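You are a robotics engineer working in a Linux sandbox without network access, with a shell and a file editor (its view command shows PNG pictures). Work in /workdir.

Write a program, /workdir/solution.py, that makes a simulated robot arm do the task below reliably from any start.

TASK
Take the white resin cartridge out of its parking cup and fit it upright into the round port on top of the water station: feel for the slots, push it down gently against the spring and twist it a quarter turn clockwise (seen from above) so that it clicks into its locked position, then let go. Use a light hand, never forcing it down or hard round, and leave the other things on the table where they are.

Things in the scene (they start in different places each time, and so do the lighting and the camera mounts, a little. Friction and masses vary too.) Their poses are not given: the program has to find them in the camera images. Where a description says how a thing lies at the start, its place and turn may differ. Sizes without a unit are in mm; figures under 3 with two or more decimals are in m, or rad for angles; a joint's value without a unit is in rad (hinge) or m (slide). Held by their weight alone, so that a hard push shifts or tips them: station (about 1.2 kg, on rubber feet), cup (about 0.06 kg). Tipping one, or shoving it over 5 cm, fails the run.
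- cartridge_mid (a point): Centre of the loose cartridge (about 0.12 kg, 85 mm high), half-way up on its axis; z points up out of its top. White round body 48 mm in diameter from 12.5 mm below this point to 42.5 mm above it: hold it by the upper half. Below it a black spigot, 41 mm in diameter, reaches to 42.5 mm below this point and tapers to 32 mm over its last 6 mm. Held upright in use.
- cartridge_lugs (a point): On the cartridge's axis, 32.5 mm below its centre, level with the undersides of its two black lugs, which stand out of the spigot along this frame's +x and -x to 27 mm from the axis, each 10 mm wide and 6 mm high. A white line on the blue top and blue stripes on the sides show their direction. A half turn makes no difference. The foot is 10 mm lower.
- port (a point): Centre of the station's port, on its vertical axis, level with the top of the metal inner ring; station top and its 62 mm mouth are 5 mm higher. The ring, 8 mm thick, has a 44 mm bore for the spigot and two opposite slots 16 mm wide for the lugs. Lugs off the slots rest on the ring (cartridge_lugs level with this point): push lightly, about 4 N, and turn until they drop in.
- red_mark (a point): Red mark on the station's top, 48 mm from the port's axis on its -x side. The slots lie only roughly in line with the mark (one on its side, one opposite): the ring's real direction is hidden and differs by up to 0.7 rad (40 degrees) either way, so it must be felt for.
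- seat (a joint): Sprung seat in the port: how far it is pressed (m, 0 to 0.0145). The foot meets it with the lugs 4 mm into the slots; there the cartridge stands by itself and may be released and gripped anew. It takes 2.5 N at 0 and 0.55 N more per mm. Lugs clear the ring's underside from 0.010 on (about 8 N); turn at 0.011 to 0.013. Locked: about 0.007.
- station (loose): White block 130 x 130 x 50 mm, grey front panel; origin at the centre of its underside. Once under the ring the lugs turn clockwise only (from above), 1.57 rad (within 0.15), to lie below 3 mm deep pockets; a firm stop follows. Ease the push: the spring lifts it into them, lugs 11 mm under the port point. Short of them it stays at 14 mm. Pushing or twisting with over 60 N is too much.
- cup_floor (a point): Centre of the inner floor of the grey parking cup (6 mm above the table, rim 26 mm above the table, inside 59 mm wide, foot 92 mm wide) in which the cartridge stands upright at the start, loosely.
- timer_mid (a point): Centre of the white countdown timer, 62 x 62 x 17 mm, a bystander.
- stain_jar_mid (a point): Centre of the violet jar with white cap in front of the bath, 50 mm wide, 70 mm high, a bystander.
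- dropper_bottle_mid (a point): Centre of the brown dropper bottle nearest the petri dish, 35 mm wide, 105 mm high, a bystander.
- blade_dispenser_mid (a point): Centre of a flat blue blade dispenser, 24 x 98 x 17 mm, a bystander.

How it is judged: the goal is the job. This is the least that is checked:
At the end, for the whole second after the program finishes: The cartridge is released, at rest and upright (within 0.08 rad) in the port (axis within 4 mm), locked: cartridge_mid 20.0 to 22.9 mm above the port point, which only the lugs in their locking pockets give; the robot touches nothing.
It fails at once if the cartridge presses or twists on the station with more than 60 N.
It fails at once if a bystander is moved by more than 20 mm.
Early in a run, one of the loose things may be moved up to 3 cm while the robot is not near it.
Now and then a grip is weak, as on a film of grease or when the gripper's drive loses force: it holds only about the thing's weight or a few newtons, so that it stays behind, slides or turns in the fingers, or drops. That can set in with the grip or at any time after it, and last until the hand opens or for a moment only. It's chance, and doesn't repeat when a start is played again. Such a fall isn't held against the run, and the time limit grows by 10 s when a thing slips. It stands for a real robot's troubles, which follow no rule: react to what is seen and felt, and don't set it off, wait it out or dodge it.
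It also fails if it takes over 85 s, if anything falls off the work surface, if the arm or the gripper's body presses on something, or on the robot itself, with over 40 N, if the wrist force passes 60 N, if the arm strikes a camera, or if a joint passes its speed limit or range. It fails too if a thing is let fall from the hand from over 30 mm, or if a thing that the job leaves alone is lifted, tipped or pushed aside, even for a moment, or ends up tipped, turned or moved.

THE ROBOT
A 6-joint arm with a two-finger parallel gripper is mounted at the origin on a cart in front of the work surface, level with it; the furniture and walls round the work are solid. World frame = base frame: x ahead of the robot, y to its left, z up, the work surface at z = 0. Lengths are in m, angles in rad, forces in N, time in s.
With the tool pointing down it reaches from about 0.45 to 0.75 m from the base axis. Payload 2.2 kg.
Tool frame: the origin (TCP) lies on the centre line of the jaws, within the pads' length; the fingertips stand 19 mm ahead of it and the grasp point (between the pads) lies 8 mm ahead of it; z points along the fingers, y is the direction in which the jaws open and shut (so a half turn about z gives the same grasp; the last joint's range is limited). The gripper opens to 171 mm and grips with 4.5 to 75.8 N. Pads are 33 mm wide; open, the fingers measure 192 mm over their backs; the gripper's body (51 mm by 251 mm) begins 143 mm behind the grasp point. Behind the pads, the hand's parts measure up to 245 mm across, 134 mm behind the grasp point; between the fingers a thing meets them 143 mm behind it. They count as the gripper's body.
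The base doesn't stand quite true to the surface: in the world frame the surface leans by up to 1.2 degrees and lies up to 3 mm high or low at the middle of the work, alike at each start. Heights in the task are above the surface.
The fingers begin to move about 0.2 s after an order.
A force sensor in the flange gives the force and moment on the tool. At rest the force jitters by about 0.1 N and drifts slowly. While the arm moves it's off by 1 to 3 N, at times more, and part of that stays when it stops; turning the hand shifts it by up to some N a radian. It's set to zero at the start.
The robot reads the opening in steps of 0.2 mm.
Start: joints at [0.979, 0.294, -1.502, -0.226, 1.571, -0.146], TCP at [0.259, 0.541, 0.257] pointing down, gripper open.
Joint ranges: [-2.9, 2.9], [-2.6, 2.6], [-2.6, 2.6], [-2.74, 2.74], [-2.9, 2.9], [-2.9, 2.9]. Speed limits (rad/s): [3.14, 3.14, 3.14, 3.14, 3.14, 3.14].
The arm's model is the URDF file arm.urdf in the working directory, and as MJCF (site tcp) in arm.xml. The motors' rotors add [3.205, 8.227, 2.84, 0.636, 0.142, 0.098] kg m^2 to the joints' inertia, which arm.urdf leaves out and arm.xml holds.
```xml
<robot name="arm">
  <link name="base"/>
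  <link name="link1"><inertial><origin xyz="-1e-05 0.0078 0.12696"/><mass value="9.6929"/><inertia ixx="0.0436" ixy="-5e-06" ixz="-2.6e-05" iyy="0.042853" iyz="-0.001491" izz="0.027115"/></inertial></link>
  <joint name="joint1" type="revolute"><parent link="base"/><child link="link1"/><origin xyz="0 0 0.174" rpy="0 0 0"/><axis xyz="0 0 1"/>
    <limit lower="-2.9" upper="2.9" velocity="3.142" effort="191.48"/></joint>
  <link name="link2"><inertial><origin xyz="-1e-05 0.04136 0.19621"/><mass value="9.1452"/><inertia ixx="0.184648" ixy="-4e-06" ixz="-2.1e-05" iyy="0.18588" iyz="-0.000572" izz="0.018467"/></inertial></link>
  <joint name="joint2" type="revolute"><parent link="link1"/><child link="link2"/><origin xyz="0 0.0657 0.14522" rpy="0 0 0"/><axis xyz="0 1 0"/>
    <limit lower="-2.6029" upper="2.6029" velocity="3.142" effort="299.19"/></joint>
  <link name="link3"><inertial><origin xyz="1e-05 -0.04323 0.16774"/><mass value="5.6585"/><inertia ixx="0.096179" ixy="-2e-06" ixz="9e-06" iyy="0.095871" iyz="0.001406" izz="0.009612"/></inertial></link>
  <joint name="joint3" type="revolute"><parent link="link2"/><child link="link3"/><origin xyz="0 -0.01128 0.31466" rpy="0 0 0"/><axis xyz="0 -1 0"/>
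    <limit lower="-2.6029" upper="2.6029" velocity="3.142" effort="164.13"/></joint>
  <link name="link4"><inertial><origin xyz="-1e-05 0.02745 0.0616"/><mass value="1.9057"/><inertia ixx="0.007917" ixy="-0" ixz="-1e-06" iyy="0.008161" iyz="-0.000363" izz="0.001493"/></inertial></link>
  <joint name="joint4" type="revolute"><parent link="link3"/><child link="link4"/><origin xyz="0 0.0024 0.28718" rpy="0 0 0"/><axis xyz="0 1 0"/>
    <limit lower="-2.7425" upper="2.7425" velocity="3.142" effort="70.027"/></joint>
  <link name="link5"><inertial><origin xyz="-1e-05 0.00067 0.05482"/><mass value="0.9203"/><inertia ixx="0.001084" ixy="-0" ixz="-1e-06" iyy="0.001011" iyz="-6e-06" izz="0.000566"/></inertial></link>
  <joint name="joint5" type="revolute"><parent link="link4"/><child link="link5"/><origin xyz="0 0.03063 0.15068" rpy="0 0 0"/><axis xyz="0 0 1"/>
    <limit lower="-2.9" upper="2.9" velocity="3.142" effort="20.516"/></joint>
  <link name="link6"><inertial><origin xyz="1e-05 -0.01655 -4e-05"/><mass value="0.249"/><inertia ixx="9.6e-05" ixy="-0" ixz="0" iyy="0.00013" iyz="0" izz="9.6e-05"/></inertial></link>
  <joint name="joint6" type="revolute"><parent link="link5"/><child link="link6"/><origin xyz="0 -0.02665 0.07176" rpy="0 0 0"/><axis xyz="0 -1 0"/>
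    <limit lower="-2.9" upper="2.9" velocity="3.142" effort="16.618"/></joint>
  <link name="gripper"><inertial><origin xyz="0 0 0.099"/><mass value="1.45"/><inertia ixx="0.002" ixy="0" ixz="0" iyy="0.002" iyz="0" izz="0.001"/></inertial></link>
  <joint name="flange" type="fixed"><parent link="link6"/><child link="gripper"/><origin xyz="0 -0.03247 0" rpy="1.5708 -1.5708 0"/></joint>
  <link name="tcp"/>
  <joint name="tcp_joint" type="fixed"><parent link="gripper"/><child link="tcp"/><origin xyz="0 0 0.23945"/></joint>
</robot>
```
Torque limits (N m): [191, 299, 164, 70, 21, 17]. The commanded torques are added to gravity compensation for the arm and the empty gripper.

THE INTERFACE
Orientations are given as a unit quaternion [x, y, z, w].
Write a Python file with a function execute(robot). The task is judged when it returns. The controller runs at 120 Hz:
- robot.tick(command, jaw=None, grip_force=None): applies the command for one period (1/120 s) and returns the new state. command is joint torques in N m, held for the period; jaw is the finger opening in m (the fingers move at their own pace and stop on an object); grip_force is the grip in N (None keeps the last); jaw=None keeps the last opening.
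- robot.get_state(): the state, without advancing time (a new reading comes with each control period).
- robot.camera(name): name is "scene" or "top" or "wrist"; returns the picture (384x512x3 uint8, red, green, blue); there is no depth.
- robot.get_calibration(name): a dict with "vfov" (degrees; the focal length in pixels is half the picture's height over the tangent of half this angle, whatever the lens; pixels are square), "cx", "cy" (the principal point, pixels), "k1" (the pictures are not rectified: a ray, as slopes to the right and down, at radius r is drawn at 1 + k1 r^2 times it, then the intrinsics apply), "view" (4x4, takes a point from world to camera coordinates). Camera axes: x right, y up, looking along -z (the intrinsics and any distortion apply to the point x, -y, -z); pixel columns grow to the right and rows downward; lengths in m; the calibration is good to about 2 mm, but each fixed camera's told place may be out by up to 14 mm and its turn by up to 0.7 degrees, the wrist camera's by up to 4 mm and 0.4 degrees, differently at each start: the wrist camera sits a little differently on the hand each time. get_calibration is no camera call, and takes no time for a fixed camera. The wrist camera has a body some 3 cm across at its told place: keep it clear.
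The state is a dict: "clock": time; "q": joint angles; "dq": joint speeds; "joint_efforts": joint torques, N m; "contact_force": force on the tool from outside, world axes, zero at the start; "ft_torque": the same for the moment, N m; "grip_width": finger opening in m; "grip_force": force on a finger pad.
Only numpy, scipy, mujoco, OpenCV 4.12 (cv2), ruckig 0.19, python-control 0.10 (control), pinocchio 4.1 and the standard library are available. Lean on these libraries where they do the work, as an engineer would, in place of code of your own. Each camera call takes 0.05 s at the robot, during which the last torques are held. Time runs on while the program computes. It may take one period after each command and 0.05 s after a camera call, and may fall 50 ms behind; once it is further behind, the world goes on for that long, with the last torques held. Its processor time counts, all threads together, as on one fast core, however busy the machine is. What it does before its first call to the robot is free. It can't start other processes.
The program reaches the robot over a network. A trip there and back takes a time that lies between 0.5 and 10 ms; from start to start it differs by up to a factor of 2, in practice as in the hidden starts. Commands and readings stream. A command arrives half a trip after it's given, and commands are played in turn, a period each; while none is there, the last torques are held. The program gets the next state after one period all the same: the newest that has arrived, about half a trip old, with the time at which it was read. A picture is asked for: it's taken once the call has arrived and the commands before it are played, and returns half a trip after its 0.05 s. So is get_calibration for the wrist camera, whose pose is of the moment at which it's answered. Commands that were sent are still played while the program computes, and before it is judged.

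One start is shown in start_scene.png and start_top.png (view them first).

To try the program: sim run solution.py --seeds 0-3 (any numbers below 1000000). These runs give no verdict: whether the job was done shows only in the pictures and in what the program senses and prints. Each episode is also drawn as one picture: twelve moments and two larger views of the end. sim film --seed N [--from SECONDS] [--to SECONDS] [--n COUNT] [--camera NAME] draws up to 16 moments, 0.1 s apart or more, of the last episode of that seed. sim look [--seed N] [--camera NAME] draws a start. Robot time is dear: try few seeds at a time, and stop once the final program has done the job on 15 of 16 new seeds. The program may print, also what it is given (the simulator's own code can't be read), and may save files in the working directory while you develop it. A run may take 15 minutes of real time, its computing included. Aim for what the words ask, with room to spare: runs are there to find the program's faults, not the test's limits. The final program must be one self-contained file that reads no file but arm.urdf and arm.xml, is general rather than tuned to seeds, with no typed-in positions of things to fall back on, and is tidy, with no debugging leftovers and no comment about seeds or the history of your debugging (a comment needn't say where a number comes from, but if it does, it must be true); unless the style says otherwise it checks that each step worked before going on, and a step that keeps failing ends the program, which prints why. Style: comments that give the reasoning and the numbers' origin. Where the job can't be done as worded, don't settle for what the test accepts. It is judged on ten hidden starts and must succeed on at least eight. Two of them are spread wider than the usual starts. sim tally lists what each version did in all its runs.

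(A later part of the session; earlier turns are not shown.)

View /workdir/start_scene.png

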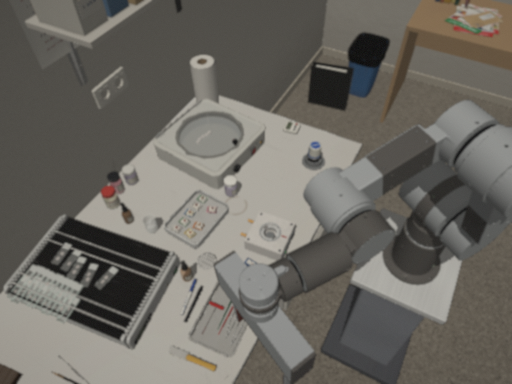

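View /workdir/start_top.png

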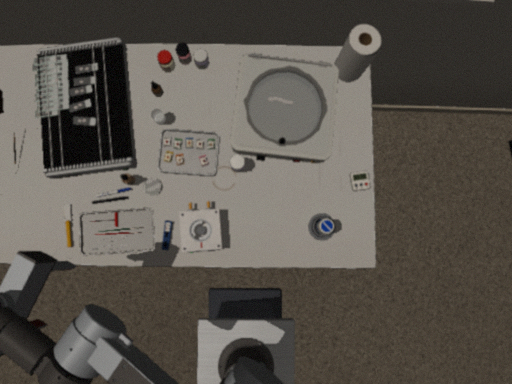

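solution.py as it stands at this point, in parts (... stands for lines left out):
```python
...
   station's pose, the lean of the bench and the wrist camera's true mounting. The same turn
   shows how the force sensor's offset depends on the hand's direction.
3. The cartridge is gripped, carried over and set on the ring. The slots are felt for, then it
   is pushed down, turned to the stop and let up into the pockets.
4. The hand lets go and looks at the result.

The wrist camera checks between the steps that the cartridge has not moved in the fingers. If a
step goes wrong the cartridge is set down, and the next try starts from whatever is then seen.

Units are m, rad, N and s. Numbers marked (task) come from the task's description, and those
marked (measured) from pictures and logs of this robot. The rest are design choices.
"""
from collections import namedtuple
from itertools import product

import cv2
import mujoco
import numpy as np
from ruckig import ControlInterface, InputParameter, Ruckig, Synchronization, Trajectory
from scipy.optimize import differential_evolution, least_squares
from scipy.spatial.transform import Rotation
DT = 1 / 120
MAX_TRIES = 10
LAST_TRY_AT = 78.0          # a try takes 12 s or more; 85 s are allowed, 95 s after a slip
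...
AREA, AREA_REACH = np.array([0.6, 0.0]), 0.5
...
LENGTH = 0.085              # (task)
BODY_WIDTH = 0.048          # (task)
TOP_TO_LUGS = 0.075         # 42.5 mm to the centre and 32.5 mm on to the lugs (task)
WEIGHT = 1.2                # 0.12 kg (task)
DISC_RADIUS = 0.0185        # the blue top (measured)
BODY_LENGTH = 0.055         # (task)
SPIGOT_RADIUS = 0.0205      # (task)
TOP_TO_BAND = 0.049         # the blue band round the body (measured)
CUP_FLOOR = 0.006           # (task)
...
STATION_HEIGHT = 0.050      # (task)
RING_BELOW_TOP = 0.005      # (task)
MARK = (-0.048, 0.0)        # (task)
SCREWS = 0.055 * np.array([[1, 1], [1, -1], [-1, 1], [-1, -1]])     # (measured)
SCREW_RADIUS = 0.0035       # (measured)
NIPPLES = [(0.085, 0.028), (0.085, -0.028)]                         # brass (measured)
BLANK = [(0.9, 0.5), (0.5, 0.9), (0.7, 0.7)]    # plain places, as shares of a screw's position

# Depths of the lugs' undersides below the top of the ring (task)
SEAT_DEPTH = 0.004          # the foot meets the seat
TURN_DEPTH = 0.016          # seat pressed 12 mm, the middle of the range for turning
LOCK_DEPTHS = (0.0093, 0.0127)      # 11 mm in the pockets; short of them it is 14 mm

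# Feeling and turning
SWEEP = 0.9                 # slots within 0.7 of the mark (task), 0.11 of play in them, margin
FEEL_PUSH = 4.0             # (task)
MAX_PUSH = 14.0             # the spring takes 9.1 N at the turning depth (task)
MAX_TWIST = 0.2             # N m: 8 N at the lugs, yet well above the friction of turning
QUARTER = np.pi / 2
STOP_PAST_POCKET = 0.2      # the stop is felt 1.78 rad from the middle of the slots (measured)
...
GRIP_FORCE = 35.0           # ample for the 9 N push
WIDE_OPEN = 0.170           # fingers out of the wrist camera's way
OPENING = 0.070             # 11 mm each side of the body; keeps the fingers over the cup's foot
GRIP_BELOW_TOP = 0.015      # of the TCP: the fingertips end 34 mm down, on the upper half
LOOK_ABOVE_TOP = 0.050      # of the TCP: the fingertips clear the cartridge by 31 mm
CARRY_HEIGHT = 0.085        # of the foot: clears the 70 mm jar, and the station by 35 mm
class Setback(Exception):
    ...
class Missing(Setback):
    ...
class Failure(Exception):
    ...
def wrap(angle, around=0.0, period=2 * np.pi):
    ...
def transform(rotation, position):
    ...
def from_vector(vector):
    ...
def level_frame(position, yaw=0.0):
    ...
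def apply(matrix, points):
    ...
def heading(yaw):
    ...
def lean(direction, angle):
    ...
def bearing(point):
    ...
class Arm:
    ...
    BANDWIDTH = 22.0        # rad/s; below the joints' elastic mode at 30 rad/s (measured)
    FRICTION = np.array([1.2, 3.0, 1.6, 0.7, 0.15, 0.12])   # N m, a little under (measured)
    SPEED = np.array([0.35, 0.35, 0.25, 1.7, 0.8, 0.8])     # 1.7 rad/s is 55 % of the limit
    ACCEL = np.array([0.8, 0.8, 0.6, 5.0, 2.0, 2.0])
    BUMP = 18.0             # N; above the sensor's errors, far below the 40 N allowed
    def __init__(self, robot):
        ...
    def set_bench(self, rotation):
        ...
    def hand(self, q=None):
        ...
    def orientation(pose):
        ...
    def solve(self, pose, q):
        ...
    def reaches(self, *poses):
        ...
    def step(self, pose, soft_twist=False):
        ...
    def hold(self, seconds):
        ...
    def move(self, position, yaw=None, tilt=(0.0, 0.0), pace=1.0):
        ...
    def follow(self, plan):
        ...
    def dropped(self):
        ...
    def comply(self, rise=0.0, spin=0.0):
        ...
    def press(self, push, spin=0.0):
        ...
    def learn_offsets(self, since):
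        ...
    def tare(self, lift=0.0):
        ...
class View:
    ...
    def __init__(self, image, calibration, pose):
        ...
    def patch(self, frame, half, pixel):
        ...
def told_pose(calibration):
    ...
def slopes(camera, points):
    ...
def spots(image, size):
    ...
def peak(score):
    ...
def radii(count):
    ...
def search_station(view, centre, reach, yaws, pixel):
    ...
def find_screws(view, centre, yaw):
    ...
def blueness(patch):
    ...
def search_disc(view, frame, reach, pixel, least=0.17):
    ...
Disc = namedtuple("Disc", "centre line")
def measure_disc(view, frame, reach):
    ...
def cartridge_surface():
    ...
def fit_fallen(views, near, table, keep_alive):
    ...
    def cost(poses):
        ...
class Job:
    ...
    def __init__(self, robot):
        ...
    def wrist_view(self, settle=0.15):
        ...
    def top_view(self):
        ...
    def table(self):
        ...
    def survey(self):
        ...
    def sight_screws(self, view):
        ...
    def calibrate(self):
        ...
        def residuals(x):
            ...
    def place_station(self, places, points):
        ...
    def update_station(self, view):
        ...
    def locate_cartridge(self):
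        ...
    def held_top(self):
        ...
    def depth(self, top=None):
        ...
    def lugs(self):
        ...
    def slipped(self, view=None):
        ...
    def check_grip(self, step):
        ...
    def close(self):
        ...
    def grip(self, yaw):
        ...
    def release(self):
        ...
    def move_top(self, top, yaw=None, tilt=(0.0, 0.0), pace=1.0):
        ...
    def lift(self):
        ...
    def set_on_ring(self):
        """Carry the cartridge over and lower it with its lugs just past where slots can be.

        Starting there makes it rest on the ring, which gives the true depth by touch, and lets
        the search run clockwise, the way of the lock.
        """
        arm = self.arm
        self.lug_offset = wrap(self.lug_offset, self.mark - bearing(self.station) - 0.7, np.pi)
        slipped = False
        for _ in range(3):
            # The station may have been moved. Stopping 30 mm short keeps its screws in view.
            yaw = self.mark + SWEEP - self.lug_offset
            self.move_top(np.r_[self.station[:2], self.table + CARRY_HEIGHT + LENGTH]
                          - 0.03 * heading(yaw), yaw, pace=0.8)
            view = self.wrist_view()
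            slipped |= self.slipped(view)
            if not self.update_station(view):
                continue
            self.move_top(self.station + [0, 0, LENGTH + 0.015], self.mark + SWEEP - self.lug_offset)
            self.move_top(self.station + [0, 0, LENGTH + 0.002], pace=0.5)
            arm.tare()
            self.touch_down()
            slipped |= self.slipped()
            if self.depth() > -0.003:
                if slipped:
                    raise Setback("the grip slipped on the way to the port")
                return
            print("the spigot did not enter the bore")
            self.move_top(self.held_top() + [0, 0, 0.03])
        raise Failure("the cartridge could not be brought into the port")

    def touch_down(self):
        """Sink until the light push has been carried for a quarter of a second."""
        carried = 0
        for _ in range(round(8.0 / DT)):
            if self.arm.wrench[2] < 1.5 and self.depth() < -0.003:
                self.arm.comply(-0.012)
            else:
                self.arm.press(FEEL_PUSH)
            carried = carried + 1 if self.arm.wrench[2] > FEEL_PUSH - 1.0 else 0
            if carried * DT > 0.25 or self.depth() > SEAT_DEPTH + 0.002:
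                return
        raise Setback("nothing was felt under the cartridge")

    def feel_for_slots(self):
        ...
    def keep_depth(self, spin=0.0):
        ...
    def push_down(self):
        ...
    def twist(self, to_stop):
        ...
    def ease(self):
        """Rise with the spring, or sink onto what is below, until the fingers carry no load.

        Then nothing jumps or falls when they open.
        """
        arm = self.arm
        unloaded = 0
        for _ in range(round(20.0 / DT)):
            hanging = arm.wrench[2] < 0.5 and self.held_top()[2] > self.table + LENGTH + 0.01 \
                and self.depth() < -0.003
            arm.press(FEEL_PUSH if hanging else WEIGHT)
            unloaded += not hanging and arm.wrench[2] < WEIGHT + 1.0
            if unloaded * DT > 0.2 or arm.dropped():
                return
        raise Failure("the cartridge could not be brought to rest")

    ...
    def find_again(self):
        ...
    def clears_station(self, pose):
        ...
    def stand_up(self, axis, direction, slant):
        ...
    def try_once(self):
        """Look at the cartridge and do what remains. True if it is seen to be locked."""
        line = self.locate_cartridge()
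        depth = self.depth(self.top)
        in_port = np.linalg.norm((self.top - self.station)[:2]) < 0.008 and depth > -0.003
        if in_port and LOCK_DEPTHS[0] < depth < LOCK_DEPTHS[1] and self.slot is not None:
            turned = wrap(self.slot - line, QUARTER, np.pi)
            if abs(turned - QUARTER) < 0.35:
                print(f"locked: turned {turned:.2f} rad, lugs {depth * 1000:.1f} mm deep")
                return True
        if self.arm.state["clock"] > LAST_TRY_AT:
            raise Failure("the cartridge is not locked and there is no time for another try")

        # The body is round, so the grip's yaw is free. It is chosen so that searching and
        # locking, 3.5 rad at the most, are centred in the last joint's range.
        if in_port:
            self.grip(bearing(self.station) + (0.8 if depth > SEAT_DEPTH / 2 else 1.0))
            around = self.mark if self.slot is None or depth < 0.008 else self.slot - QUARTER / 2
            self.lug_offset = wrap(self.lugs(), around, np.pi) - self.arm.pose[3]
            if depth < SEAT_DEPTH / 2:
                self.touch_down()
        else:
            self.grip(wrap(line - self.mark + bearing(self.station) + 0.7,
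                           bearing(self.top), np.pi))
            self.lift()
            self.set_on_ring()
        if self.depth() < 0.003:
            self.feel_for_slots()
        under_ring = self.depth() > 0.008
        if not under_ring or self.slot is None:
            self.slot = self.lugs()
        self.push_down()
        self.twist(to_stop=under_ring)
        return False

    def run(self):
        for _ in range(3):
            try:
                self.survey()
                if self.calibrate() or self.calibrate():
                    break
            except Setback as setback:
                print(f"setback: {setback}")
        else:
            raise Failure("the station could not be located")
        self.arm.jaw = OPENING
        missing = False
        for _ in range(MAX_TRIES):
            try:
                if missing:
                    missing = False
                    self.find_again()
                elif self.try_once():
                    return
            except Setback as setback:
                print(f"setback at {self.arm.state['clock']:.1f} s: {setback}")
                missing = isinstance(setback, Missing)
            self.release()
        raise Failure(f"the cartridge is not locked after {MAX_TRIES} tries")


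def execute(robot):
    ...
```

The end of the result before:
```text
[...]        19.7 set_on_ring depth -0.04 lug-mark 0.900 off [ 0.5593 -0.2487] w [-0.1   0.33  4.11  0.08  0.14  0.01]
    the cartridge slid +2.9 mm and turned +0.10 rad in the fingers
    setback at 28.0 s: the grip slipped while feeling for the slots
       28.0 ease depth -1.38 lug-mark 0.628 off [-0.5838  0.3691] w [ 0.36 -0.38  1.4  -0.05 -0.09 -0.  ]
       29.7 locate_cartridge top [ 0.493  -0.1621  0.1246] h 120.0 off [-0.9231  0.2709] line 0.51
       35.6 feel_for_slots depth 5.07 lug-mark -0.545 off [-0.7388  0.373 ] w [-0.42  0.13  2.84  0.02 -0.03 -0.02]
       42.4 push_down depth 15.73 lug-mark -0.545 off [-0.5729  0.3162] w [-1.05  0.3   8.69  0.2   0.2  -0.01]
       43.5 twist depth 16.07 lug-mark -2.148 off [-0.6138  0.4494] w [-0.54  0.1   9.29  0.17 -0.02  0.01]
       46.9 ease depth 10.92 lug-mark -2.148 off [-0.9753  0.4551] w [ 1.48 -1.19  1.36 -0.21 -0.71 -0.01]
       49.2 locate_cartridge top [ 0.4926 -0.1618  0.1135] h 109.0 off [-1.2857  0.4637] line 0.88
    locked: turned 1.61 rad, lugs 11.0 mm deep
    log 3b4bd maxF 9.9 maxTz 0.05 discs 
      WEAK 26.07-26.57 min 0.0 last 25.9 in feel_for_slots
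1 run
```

```bash
cd /workdir; python3 - <<'E'
s=open('solution.py').read()
def rep(a,b):
    global s
    assert a in s,a
    s=s.replace(a,b)
rep('''        for _ in range(3):
            # The station may have been moved. Stopping 30 mm short keeps its screws in view.''','''        for short in (0.03, 0.05, 0.07):
            # The station may have been moved. Stopping short of it keeps its screws in view.''')
rep("- 0.03 * heading(yaw)","- short * heading(yaw)")
rep('''            slipped |= self.slipped()
            if self.depth() > -0.003:
                if slipped:
                    raise Setback("the grip slipped on the way to the port")
                return
''','''            if self.slipped() or slipped:       # it stands on the ring for a new grip
                raise Setback("the grip slipped on the way to the port")
            if self.depth() > IN_BORE:
                return
''')
rep("SEAT_DEPTH = 0.004 ","IN_BORE = -0.003            # from here down, the spigot's taper is wholly in the bore\nSEAT_DEPTH = 0.004 ")
rep("self.depth() < -0.003","self.depth() < IN_BORE"); rep("and depth > -0.003","and depth > IN_BORE")
rep('''            hanging = arm.wrench[2] < 0.5 and self.held_top()[2] > self.table + LENGTH + 0.01 \\
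                and self.depth() < IN_BORE
''','''            hanging = arm.wrench[2] < 0.5 and self.depth() < IN_BORE    # unsupported, and high
''')
rep('''step goes wrong the cartridge is set down, and the next try starts from whatever is then seen.
''','''step goes wrong the cartridge is set down, and the next try starts from whatever is then seen.
A cartridge that has fallen over is found again and stood in the port.
''')
rep("import namedtuple\nfrom itertools","import namedtuple\nfrom itertools")
open('solution.py','w').write(s)
E
awk 'length>100{print FILENAME": "FNR}' solution.py; sed -n '1,80p;/--- job/,$p' solution.py
```

```text
solution.py: 425
solution.py: 517
solution.py: 687
solution.py: 713
solution.py: 806
solution.py: 943
"""Fit the resin cartridge into the water station's bayonet port.

1. The top camera finds the station and the cartridge roughly.
2. Three wrist pictures of the station's screws, with the hand turned between them, give the
   station's pose, the lean of the bench and the wrist camera's true mounting. The same turn
   shows how the force sensor's offset depends on the hand's direction.
3. The cartridge is gripped, carried over and set on the ring. The slots are felt for, then it
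   is pushed down, turned to the stop and let up into the pockets.
4. The hand lets go and looks at the result.

The wrist camera checks between the steps that the cartridge has not moved in the fingers. If a
step goes wrong the cartridge is set down, and the next try starts from whatever is then seen.
A cartridge that has fallen over is found again and stood in the port.

Units are m, rad, N and s. Numbers marked (task) come from the task's description, and those
marked (measured) from pictures and logs of this robot. The rest are design choices.
"""
from collections import namedtuple
from itertools import product

import cv2
import mujoco
import numpy as np
from ruckig import ControlInterface, InputParameter, Ruckig, Synchronization, Trajectory
from scipy.optimize import differential_evolution, least_squares
from scipy.spatial.transform import Rotation

DT = 1 / 120
MAX_TRIES = 10
LAST_TRY_AT = 78.0          # a try takes 12 s or more; 85 s are allowed, 95 s after a slip

# The square searched from above: middle and half width. It covers the reach ahead of the arm.
AREA, AREA_REACH = np.array([0.6, 0.0]), 0.5

# Cartridge
LENGTH = 0.085              # (task)
BODY_WIDTH = 0.048          # (task)
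TOP_TO_LUGS = 0.075         # 42.5 mm to the centre and 32.5 mm on to the lugs (task)
WEIGHT = 1.2                # 0.12 kg (task)
DISC_RADIUS = 0.0185        # the blue top (measured)
BODY_LENGTH = 0.055         # (task)
SPIGOT_RADIUS = 0.0205      # (task)
TOP_TO_BAND = 0.049         # the blue band round the body (measured)
CUP_FLOOR = 0.006           # (task)

# Station; its features are given from the middle of its top, with the red mark on -x
STATION_HEIGHT = 0.050      # (task)
RING_BELOW_TOP = 0.005      # (task)
MARK = (-0.048, 0.0)        # (task)
SCREWS = 0.055 * np.array([[1, 1], [1, -1], [-1, 1], [-1, -1]])     # (measured)
SCREW_RADIUS = 0.0035       # (measured)
NIPPLES = [(0.085, 0.028), (0.085, -0.028)]                         # brass (measured)
BLANK = [(0.9, 0.5), (0.5, 0.9), (0.7, 0.7)]    # plain places, as shares of a screw's position

# Depths of the lugs' undersides below the top of the ring (task)
IN_BORE = -0.003            # from here down, the spigot's taper is wholly in the bore
SEAT_DEPTH = 0.004          # the foot meets the seat
TURN_DEPTH = 0.016          # seat pressed 12 mm, the middle of the range for turning
LOCK_DEPTHS = (0.0093, 0.0127)      # 11 mm in the pockets; short of them it is 14 mm

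# Feeling and turning
SWEEP = 0.9                 # slots within 0.7 of the mark (task), 0.11 of play in them, margin
FEEL_PUSH = 4.0             # (task)
MAX_PUSH = 14.0             # the spring takes 9.1 N at the turning depth (task)
MAX_TWIST = 0.2             # N m: 8 N at the lugs, yet well above the friction of turning
QUARTER = np.pi / 2
STOP_PAST_POCKET = 0.2      # the stop is felt 1.78 rad from the middle of the slots (measured)

# Hand
GRIP_FORCE = 35.0           # ample for the 9 N push
WIDE_OPEN = 0.170           # fingers out of the wrist camera's way
OPENING = 0.070             # 11 mm each side of the body; keeps the fingers over the cup's foot
GRIP_BELOW_TOP = 0.015      # of the TCP: the fingertips end 34 mm down, on the upper half
LOOK_ABOVE_TOP = 0.050      # of the TCP: the fingertips clear the cartridge by 31 mm
CARRY_HEIGHT = 0.085        # of the foot: clears the 70 mm jar, and the station by 35 mm


class Setback(Exception):
    """A step went wrong in a way that letting go and looking again can mend."""

# --------------------------------------------------------------------------------------- job

class Job:
    """The steps of the task, and what is known about the station and the cartridge."""

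    def __init__(self, robot):
        self.robot = robot
        self.arm = Arm(robot)
        self.home = self.arm.pose.copy()
        self.lens = robot.get_calibration("wrist")
        self.mount = np.linalg.inv(self.arm.hand()) @ told_pose(self.lens)
        self.first_picture = None   # from the top camera, to see later what has changed
        self.station = None         # middle of the station's top
        self.mark = None            # the station's yaw: the line through the red mark
        self.slot = None            # direction of the slots, once felt
        self.top = None             # middle of the cartridge's top, as last known
        self.held = None            # frame of the gripped top (x along the lugs) in the tool frame
        self.depth_error = 0.0      # of the depth by sight, found by touching the ring
        self.lug_offset = None      # lugs' direction less the hand's yaw

    # Looking

    def wrist_view(self, settle=0.15):
        """A picture from rest, because the torques are frozen while it is taken."""
        self.arm.hold(settle)
        image = self.robot.camera("wrist")
        self.arm.state = self.robot.get_state()
        return View(image, self.lens, self.arm.hand() @ self.mount)

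    def top_view(self):
        """A picture from above, with the arm at its start, where it hides nothing."""
        if np.linalg.norm(self.arm.pose[:3] - self.home[:3]) > 0.02:
            self.arm.move(np.r_[self.arm.pose[:2], self.home[2]], bearing(self.arm.pose))
            self.arm.move(self.home[:3], self.home[3])
        self.arm.hold(0.1)
        calibration = self.robot.get_calibration("top")
        pose = transform(self.arm.bench.T, np.zeros(3)) @ told_pose(calibration)
        return View(self.robot.camera("top"), calibration, pose)

    @property
    def table(self):
        return self.station[2] - STATION_HEIGHT

    def survey(self):
        """Find the station and the cartridge roughly, from above."""
        view = self.top_view()
        self.first_picture = view.image
        self.station, self.mark = search_station(view, np.r_[AREA, STATION_HEIGHT], AREA_REACH,
                                                 np.arange(-np.pi, np.pi, 0.05), 0.0025)
        height = CUP_FLOOR + LENGTH
        place = search_disc(view, level_frame(np.r_[AREA, height]), AREA_REACH, 0.002)
        if place is None:
            raise Failure("the top camera does not show the cartridge")
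        self.top = np.r_[AREA + place, height]

    def sight_screws(self, view):
        """Screws in a wrist view. The search spans the top camera's error plus a 3 cm shift."""
        yaws = self.mark + np.arange(-0.6, 0.61, 0.03)
        return find_screws(view, *search_station(view, self.station, 0.07, yaws, 0.0015))

    def calibrate(self):
        """Fit the station's pose and the camera's mounting to views from three directions.

        False if the views disagree, as they do when the station is moved in between.
        """
        arm = self.arm
        sightings, since = [], None
        way = 1 if arm.pose[3] > bearing(arm.pose) - 0.5 else -1
        for turn, height in ((1.6, 0.15), (0.0, 0.10), (-1.6, 0.10)):
            arm.move(self.station + [0, 0, height], bearing(self.station) + way * turn)
            since = since or len(arm.samples)
            view = self.wrist_view()
            places, points = self.sight_screws(view)
            if len(places) >= 2:
                self.place_station(places, points)
                sightings.append((arm.hand(), places, slopes(view.pose, points)))
        if sum(len(places) for _, places, _ in sightings) < 6:
            raise Setback("the wrist camera does not show the station")
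        arm.learn_offsets(since)

        # Residuals are in pixels. The told mounting is good to 4 mm and 0.4 degrees (task),
        # which settles what turning about one axis cannot show.
        start = level_frame(self.station, self.mark)
        focal = view.matrix[0, 0]
        prior = 0.15 / np.repeat([0.002, 0.004], 3)

        def residuals(x):
            station, mount = start @ from_vector(x[:6]), self.mount @ from_vector(x[6:])
            errors = [(slopes(hand @ mount, apply(station, places)) - seen).ravel() * focal
                      for hand, places, seen in sightings]
            return np.concatenate(errors + [x[6:] * prior])

        fit = least_squares(residuals, np.zeros(12), loss="soft_l1", f_scale=0.4, x_scale=0.001,
                            ftol=1e-4)
        station = start @ from_vector(fit.x[:6])
        if np.abs(fit.fun).max() > 2.0 or station[2, 2] < np.cos(0.05):
            print("the views of the station disagree")
            return False
        self.mount = self.mount @ from_vector(fit.x[6:])
        arm.set_bench(Rotation.from_rotvec(np.cross([0, 0, 1], station[:3, 2])).as_matrix())
        self.station = arm.bench.T @ station[:3, 3]
        self.mark = wrap(bearing(arm.bench.T @ station[:3, 0]), self.mark)
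        return True

    def place_station(self, places, points):
        """Update the station's place and yaw from two or more screws, if they fit its pattern."""
        model, seen = places[:, :2] @ [1, 1j], points[:, :2] @ [1, 1j]
        yaw = wrap(np.angle(np.vdot(model - model.mean(), seen - seen.mean())), self.mark)
        centres = seen - model * np.exp(1j * yaw)
        if np.abs(centres - centres.mean()).max() > 0.004:
            return False
        self.station[:2] = centres.mean().real, centres.mean().imag
        if self.slot is not None:
            self.slot += yaw - self.mark
        self.mark = yaw
        return True

    def update_station(self, view):
        places, points = self.sight_screws(view)
        return len(places) >= 2 and self.place_station(places, points)

    def locate_cartridge(self):
        """Triangulate the standing cartridge's top from two views; returns its lugs' direction."""
        arm = self.arm
        above = np.array([0, 0, LOOK_ABOVE_TOP])
        sightings = []
        yaw = np.clip(arm.pose[3], bearing(self.top) - 1.8, bearing(self.top) + 1.8)
        for yaw in (yaw, yaw - 1.4 * np.sign(yaw - bearing(self.top))):
            arm.move(self.top + above, yaw)
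            view = self.wrist_view()
            disc = measure_disc(view, level_frame(self.top), 0.08)
            if disc is None:
                raise Missing("the cartridge does not stand where it was expected")
            self.top = self.top + np.r_[disc.centre, 0]
            sightings.append((view.pose, slopes(view.pose, self.top)))
            if np.linalg.norm((self.top - self.station)[:2]) < 0.04:
                self.update_station(view)
        fit = least_squares(lambda top: np.concatenate(
            [slopes(camera, top) - seen for camera, seen in sightings]), self.top, x_scale=0.001)
        if np.abs(fit.fun).max() > 0.005:
            raise Setback("the views of the cartridge disagree")
        self.top = fit.x
        return disc.line

    # The cartridge in the hand

    def held_top(self):
        return (self.arm.hand() @ self.held)[:3, 3]

    def depth(self, top=None):
        """How far the lugs are below the top of the ring, by default those of the held cartridge."""
        top = self.held_top() + [0, 0, self.depth_error] if top is None else top
        return self.station[2] - RING_BELOW_TOP - (top[2] - TOP_TO_LUGS)

    def lugs(self):
        return self.arm.pose[3] + self.lug_offset

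    def slipped(self, view=None):
        """Whether the cartridge has moved in the fingers; if so, its place there is updated.

        The camera looks at the top from 84 mm aside and about 205 mm above, so a slide of
        1.5 mm along the axis shows as a shift of 0.6 mm.
        """
        view = view or self.wrist_view(settle=0.0)
        frame = self.arm.hand() @ self.held
        disc = measure_disc(view, frame, 0.02)
        if disc is None or self.arm.dropped():
            raise Setback("the cartridge is no longer in the fingers")
        shift, turn = disc
        if np.linalg.norm(shift) < 0.0005 and abs(turn) < 0.05:
            return False
        camera = apply(np.linalg.inv(frame), view.pose[:3, 3])
        seen = disc.centre - camera[:2]
        slide = camera[2] * (shift @ seen) / (seen @ seen)
        self.held = self.held @ level_frame([0, 0, slide], turn)
        self.lug_offset += turn
        print(f"the cartridge slid {slide * 1000:+.1f} mm and turned {turn:+.2f} rad in the fingers")
        return True

    def check_grip(self, step):
        if self.slipped():
            raise Setback(f"the grip slipped while {step}")

    def close(self):
        arm = self.arm
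        arm.tare(lift=WEIGHT)       # from here on, the reading is what supports the cartridge
        arm.jaw = 0.0
        closed = 0
        for _ in range(round(2.0 / DT)):
            arm.comply()
            closed += arm.state["grip_width"] < BODY_WIDTH + 0.002
            if closed * DT > 0.25:
                break
        if abs(arm.state["grip_width"] - BODY_WIDTH) > 0.004:
            raise Setback("the fingers did not close on the cartridge")
        arm.holding = True

    def grip(self, yaw):
        """Grip the standing cartridge by its upper half and note how it sits in the hand."""
        arm = self.arm
        arm.move(self.top + [0, 0, LOOK_ABOVE_TOP - 0.015], yaw)
        # No lower than in the cup, so that the fingertips stay above the station's top.
        height = max(self.top[2], self.table + CUP_FLOOR + LENGTH) - GRIP_BELOW_TOP
        arm.move(np.r_[self.top[:2], height], pace=0.5)
        self.close()
        disc = measure_disc(self.wrist_view(), level_frame(self.top), 0.015)
        if disc is None:
            raise Setback("the cartridge is not upright in the fingers")
        self.top = self.top + np.r_[disc.centre, 0]
        self.held = np.linalg.inv(arm.hand()) @ level_frame(self.top, disc.line)
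        self.lug_offset = disc.line - arm.pose[3]

    def release(self):
        """Let go, having first brought the cartridge to rest if it is held, and rise clear."""
        arm = self.arm
        if self.held is not None:
            if not arm.dropped():
                self.ease()
            self.top = self.held_top()
            if arm.dropped():       # look for it first right below, at about the port's height
                self.top[2] = self.station[2] + TOP_TO_LUGS - RING_BELOW_TOP
        self.held, self.depth_error = None, 0.0
        arm.jaw, arm.holding = OPENING, False
        for _ in range(round(2.0 / DT)):
            arm.hold(DT)
            if arm.state["grip_width"] > OPENING - 0.003:
                break
        else:
            raise Failure("the fingers do not open")
        clear = max(arm.pose[2], self.top[2] + LOOK_ABOVE_TOP, self.table + 0.13)
        arm.move(np.r_[arm.pose[:2], clear], tilt=arm.pose[4:])

    def move_top(self, top, yaw=None, tilt=(0.0, 0.0), pace=1.0):
        """Move so that the held cartridge's top comes to this point."""
        yaw = self.arm.pose[3] if yaw is None else yaw
        offset = Arm.orientation(np.r_[top, yaw, tilt]) @ self.held[:3, 3]
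        self.arm.move(top - offset, yaw, tilt, pace)

    # Steps

    def lift(self):
        """Raise the cartridge, and put it back if the grip shows itself weak.

        The first look comes while the foot is still within the cup, where no fall can harm.
        """
        for height, pace in ((self.top[2] + 0.012, 0.4), (self.table + CARRY_HEIGHT + LENGTH, 0.7)):
            self.move_top(np.r_[self.top[:2], height], pace=pace)
            if self.slipped(self.wrist_view()) or self.arm.state["grip_force"] < GRIP_FORCE / 2:
                self.move_top(self.top, pace=0.4)
                raise Setback("the grip was weak while lifting")

    def set_on_ring(self):
        """Carry the cartridge over and lower it with its lugs just past where slots can be.

        Starting there makes it rest on the ring, which gives the true depth by touch, and lets
        the search run clockwise, the way of the lock.
        """
        arm = self.arm
        self.lug_offset = wrap(self.lug_offset, self.mark - bearing(self.station) - 0.7, np.pi)
        slipped = False
        for short in (0.03, 0.05, 0.07):
            # The station may have been moved. Stopping short of it keeps its screws in view.
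            yaw = self.mark + SWEEP - self.lug_offset
            self.move_top(np.r_[self.station[:2], self.table + CARRY_HEIGHT + LENGTH]
                          - short * heading(yaw), yaw, pace=0.8)
            view = self.wrist_view()
            slipped |= self.slipped(view)
            if not self.update_station(view):
                continue
            self.move_top(self.station + [0, 0, LENGTH + 0.015], self.mark + SWEEP - self.lug_offset)
            self.move_top(self.station + [0, 0, LENGTH + 0.002], pace=0.5)
            arm.tare()
            self.touch_down()
            if self.slipped() or slipped:       # it stands on the ring for a new grip
                raise Setback("the grip slipped on the way to the port")
            if self.depth() > IN_BORE:
                return
            print("the spigot did not enter the bore")
            self.move_top(self.held_top() + [0, 0, 0.03])
        raise Failure("the cartridge could not be brought into the port")

    def touch_down(self):
        """Sink until the light push has been carried for a quarter of a second."""
        carried = 0
        for _ in range(round(8.0 / DT)):
            if self.arm.wrench[2] < 1.5 and self.depth() < IN_BORE:
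                self.arm.comply(-0.012)
            else:
                self.arm.press(FEEL_PUSH)
            carried = carried + 1 if self.arm.wrench[2] > FEEL_PUSH - 1.0 else 0
            if carried * DT > 0.25 or self.depth() > SEAT_DEPTH + 0.002:
                return
        raise Setback("nothing was felt under the cartridge")

    def feel_for_slots(self):
        """Turn to and fro under a light push until the lugs drop onto the seat."""
        arm = self.arm
        self.depth_error = self.depth()     # on the ring the true depth is 0
        dropping = 0.0015                   # deeper than the ring is uneven
        for end in (SWEEP, -SWEEP, SWEEP):
            way = np.sign(self.mark + end - self.lugs())
            while way * (self.mark + end - self.lugs()) > 0.02:
                arm.press(FEEL_PUSH, 0.3 * way)
                caught = -way * arm.wrench[5] > MAX_TWIST       # on a slot's far wall
                if not caught and self.depth() < dropping:
                    continue
                for tick in range(round(1.5 / DT)):
                    arm.press(FEEL_PUSH, -0.3 * way * (caught and tick < 20))
                    if self.depth() > SEAT_DEPTH + 0.001:
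                        break
                self.check_grip("feeling for the slots")    # a slide feels just like the drop
                if self.depth() > SEAT_DEPTH - 0.001:
                    return
                if caught:
                    raise Setback("the cartridge sticks on the ring")
                dropping = self.depth() + 0.0007    # only on a slot's edge so far: turn on
            if end < 0:
                self.check_grip("feeling for the slots")
        raise Setback("no slots were felt")

    def keep_depth(self, spin=0.0):
        """One period of going to the turning depth, giving way rather than pushing too hard."""
        rise = np.clip(6.0 * (self.depth() - TURN_DEPTH), -0.012, 0.012)
        self.arm.comply(max(rise, 0.002 * (self.arm.wrench[2] - MAX_PUSH)), spin)

    def push_down(self):
        for _ in range(round(3.0 / DT)):
            self.keep_depth()
            if self.depth() > TURN_DEPTH - 0.0004:
                self.check_grip("pushing down")
                return
        raise Setback("the cartridge does not go down under a light push")

    def twist(self, to_stop):
        """Turn clockwise to the middle of the pockets.

        That is a quarter turn from the slots. If the count of the turn is in doubt, go on
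        slowly until the stop is felt, and come back from there.
        """
        arm = self.arm
        goal = QUARTER + (0.5 if to_stop else 0.03)
        while arm.wrench[5] < MAX_TWIST and self.slot - self.lugs() < goal:
            left = QUARTER - (self.slot - self.lugs())
            self.keep_depth(-np.clip(4.0 * left, 0.12, 0.6))
        stopped = arm.wrench[5] >= MAX_TWIST
        back = self.lugs() + STOP_PAST_POCKET * stopped
        while self.lugs() < back:
            self.keep_depth(0.3)
        for _ in range(15):
            self.keep_depth()
        self.check_grip("twisting")
        turned = self.slot - self.lugs()
        if turned < QUARTER - 0.35:
            raise Setback(f"the twist was blocked at {turned:.2f} rad")

    def ease(self):
        """Rise with the spring, or sink onto what is below, until the fingers carry no load.

        Then nothing jumps or falls when they open.
        """
        arm = self.arm
        unloaded = 0
        for _ in range(round(20.0 / DT)):
            hanging = arm.wrench[2] < 0.5 and self.depth() < IN_BORE    # unsupported, and high
            arm.press(FEEL_PUSH if hanging else WEIGHT)
            unloaded += not hanging and arm.wrench[2] < WEIGHT + 1.0
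            if unloaded * DT > 0.2 or arm.dropped():
                return
        raise Failure("the cartridge could not be brought to rest")

    # After a fall

    def find_again(self):
        """Look for the cartridge from above and, unless it landed upright, stand it up."""
        arm = self.arm
        view = self.top_view()
        height = self.table + LENGTH
        place = search_disc(view, level_frame(np.r_[AREA, height]), AREA_REACH, 0.002, least=0.25)
        if place is None:
            # Its spigot is where the picture has darkened most; shadows darken by less than 0.7.
            frame = level_frame(np.r_[AREA, self.table + BODY_WIDTH / 2])
            now = view.patch(frame, AREA_REACH, 0.0025)[..., 1]
            view.image = self.first_picture
            darkened = np.log(view.patch(frame, AREA_REACH, 0.0025)[..., 1] / now)
            place = peak(cv2.GaussianBlur(np.maximum(darkened - 0.7, 0), (0, 0), 4))[1] * 0.0025
        self.top = np.r_[AREA + place, height]

        arm.jaw = WIDE_OPEN
        views = []
        for turn in (1.5, 0.0, -1.5):
            arm.move(np.r_[self.top[:2], self.table + 0.19], bearing(self.top) + turn)
            views.append(self.wrist_view())
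        arm.jaw = OPENING
        fallen = fit_fallen(views, self.top, self.table, lambda: arm.hold(DT))
        if fallen is None:
            raise Failure("the cartridge is nowhere to be seen")
        centre, direction, elevation = fallen
        axis = heading(direction) * np.cos(elevation) + [0, 0, np.sin(elevation)]
        self.top = centre + axis * LENGTH / 2
        if elevation < QUARTER - 0.25:
            print(f"the cartridge leans by {QUARTER - elevation:.2f} rad: standing it up")
            self.stand_up(axis, direction, QUARTER - elevation)

    def clears_station(self, pose):
        """Whether the open fingers' edges are outside the station's block, by 2 mm or more."""
        across = np.array([BODY_WIDTH / 2, OPENING / 2 + 0.011])
        edges = list(product((-0.0165, 0.0165), np.r_[across, -across], np.linspace(-0.05, 0.019, 8)))
        to_station = np.linalg.inv(level_frame(self.station, self.mark))
        local = apply(to_station @ transform(Arm.orientation(pose), pose[:3]), edges)
        return not np.any((np.abs(local[:, :2]).max(axis=1) < 0.067) & (local[:, 2] < 0.002))

    def stand_up(self, axis, direction, slant):
        """Grip the fallen cartridge across its body and stand it on the ring.

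        The hand cannot lie flat this near the bench, so the slant is shared out: it leans
        towards the cartridge's top to grip, and the other way, sideways to the arm, to put down.
        """
        arm = self.arm
        high = self.table + 0.18
        for below, share, half_turns, side in product((0.02, 0.035), (0.4, 0.25), (0, 1), (-1, 1)):
            yaw = wrap(direction + half_turns * np.pi, bearing(self.top))
            pick = np.r_[self.top - below * axis, yaw, lean(direction, share * slant)]
            # With the axis only 8 mm inside the fingertips, their corners clear the bench.
            pick[:3] -= 0.011 * Arm.orientation(pick)[:, 2]
            over = np.r_[pick[:2], high, pick[3:]]
            final = bearing(self.station) + side * QUARTER
            put = np.r_[self.station[:2], high, wrap(final + half_turns * np.pi, yaw),
                        lean(final, (share - 1) * slant)]
            if self.clears_station(pick) and arm.reaches(over, pick, over, put,
                                                         put - [0, 0, 0.09, 0, 0, 0]):
                break
        else:
            raise Failure("the fallen cartridge lies where the hand cannot grip it")
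        arm.move(over[:3], yaw, over[4:], pace=0.7)
        arm.move(pick[:3], yaw, pick[4:], pace=0.4)
        self.close()
        self.held = np.linalg.inv(arm.hand()) @ level_frame(self.top)
        arm.move(over[:3], yaw, over[4:], pace=0.5)
        self.move_top(self.station + [0, 0, LENGTH + 0.05], put[3], put[4:], pace=0.6)
        self.move_top(self.station + [0, 0, LENGTH + 0.008], put[3], put[4:], pace=0.5)
        arm.tare()
        self.touch_down()

    # The whole job

    def try_once(self):
        """Look at the cartridge and do what remains. True if it is seen to be locked."""
        line = self.locate_cartridge()
        depth = self.depth(self.top)
        in_port = np.linalg.norm((self.top - self.station)[:2]) < 0.008 and depth > IN_BORE
        if in_port and LOCK_DEPTHS[0] < depth < LOCK_DEPTHS[1] and self.slot is not None:
            turned = wrap(self.slot - line, QUARTER, np.pi)
            if abs(turned - QUARTER) < 0.35:
                print(f"locked: turned {turned:.2f} rad, lugs {depth * 1000:.1f} mm deep")
                return True
        if self.arm.state["clock"] > LAST_TRY_AT:
            raise Failure("the cartridge is not locked and there is no time for another try")

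        # The body is round, so the grip's yaw is free. It is chosen so that searching and
        # locking, 3.5 rad at the most, are centred in the last joint's range.
        if in_port:
            self.grip(bearing(self.station) + (0.8 if depth > SEAT_DEPTH / 2 else 1.0))
            around = self.mark if self.slot is None or depth < 0.008 else self.slot - QUARTER / 2
            self.lug_offset = wrap(self.lugs(), around, np.pi) - self.arm.pose[3]
            if depth < SEAT_DEPTH / 2:
                self.touch_down()
        else:
            self.grip(wrap(line - self.mark + bearing(self.station) + 0.7,
                           bearing(self.top), np.pi))
            self.lift()
            self.set_on_ring()
        if self.depth() < 0.003:
            self.feel_for_slots()
        under_ring = self.depth() > 0.008
        if not under_ring or self.slot is None:
            self.slot = self.lugs()
        self.push_down()
        self.twist(to_stop=under_ring)
        return False

    def run(self):
        for _ in range(3):
            try:
                self.survey()
                if self.calibrate() or self.calibrate():
                    break
            except Setback as setback:
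                print(f"setback: {setback}")
        else:
            raise Failure("the station could not be located")
        self.arm.jaw = OPENING
        missing = False
        for _ in range(MAX_TRIES):
            try:
                if missing:
                    missing = False
                    self.find_again()
                elif self.try_once():
                    return
            except Setback as setback:
                print(f"setback at {self.arm.state['clock']:.1f} s: {setback}")
                missing = isinstance(setback, Missing)
            self.release()
        raise Failure(f"the cartridge is not locked after {MAX_TRIES} tries")


def execute(robot):
    cv2.setNumThreads(1)
    job = Job(robot)
    try:
        job.run()
    except (Failure, Setback) as failure:
        print(f"giving up: {failure}")
    job.arm.hold(0.2)
```

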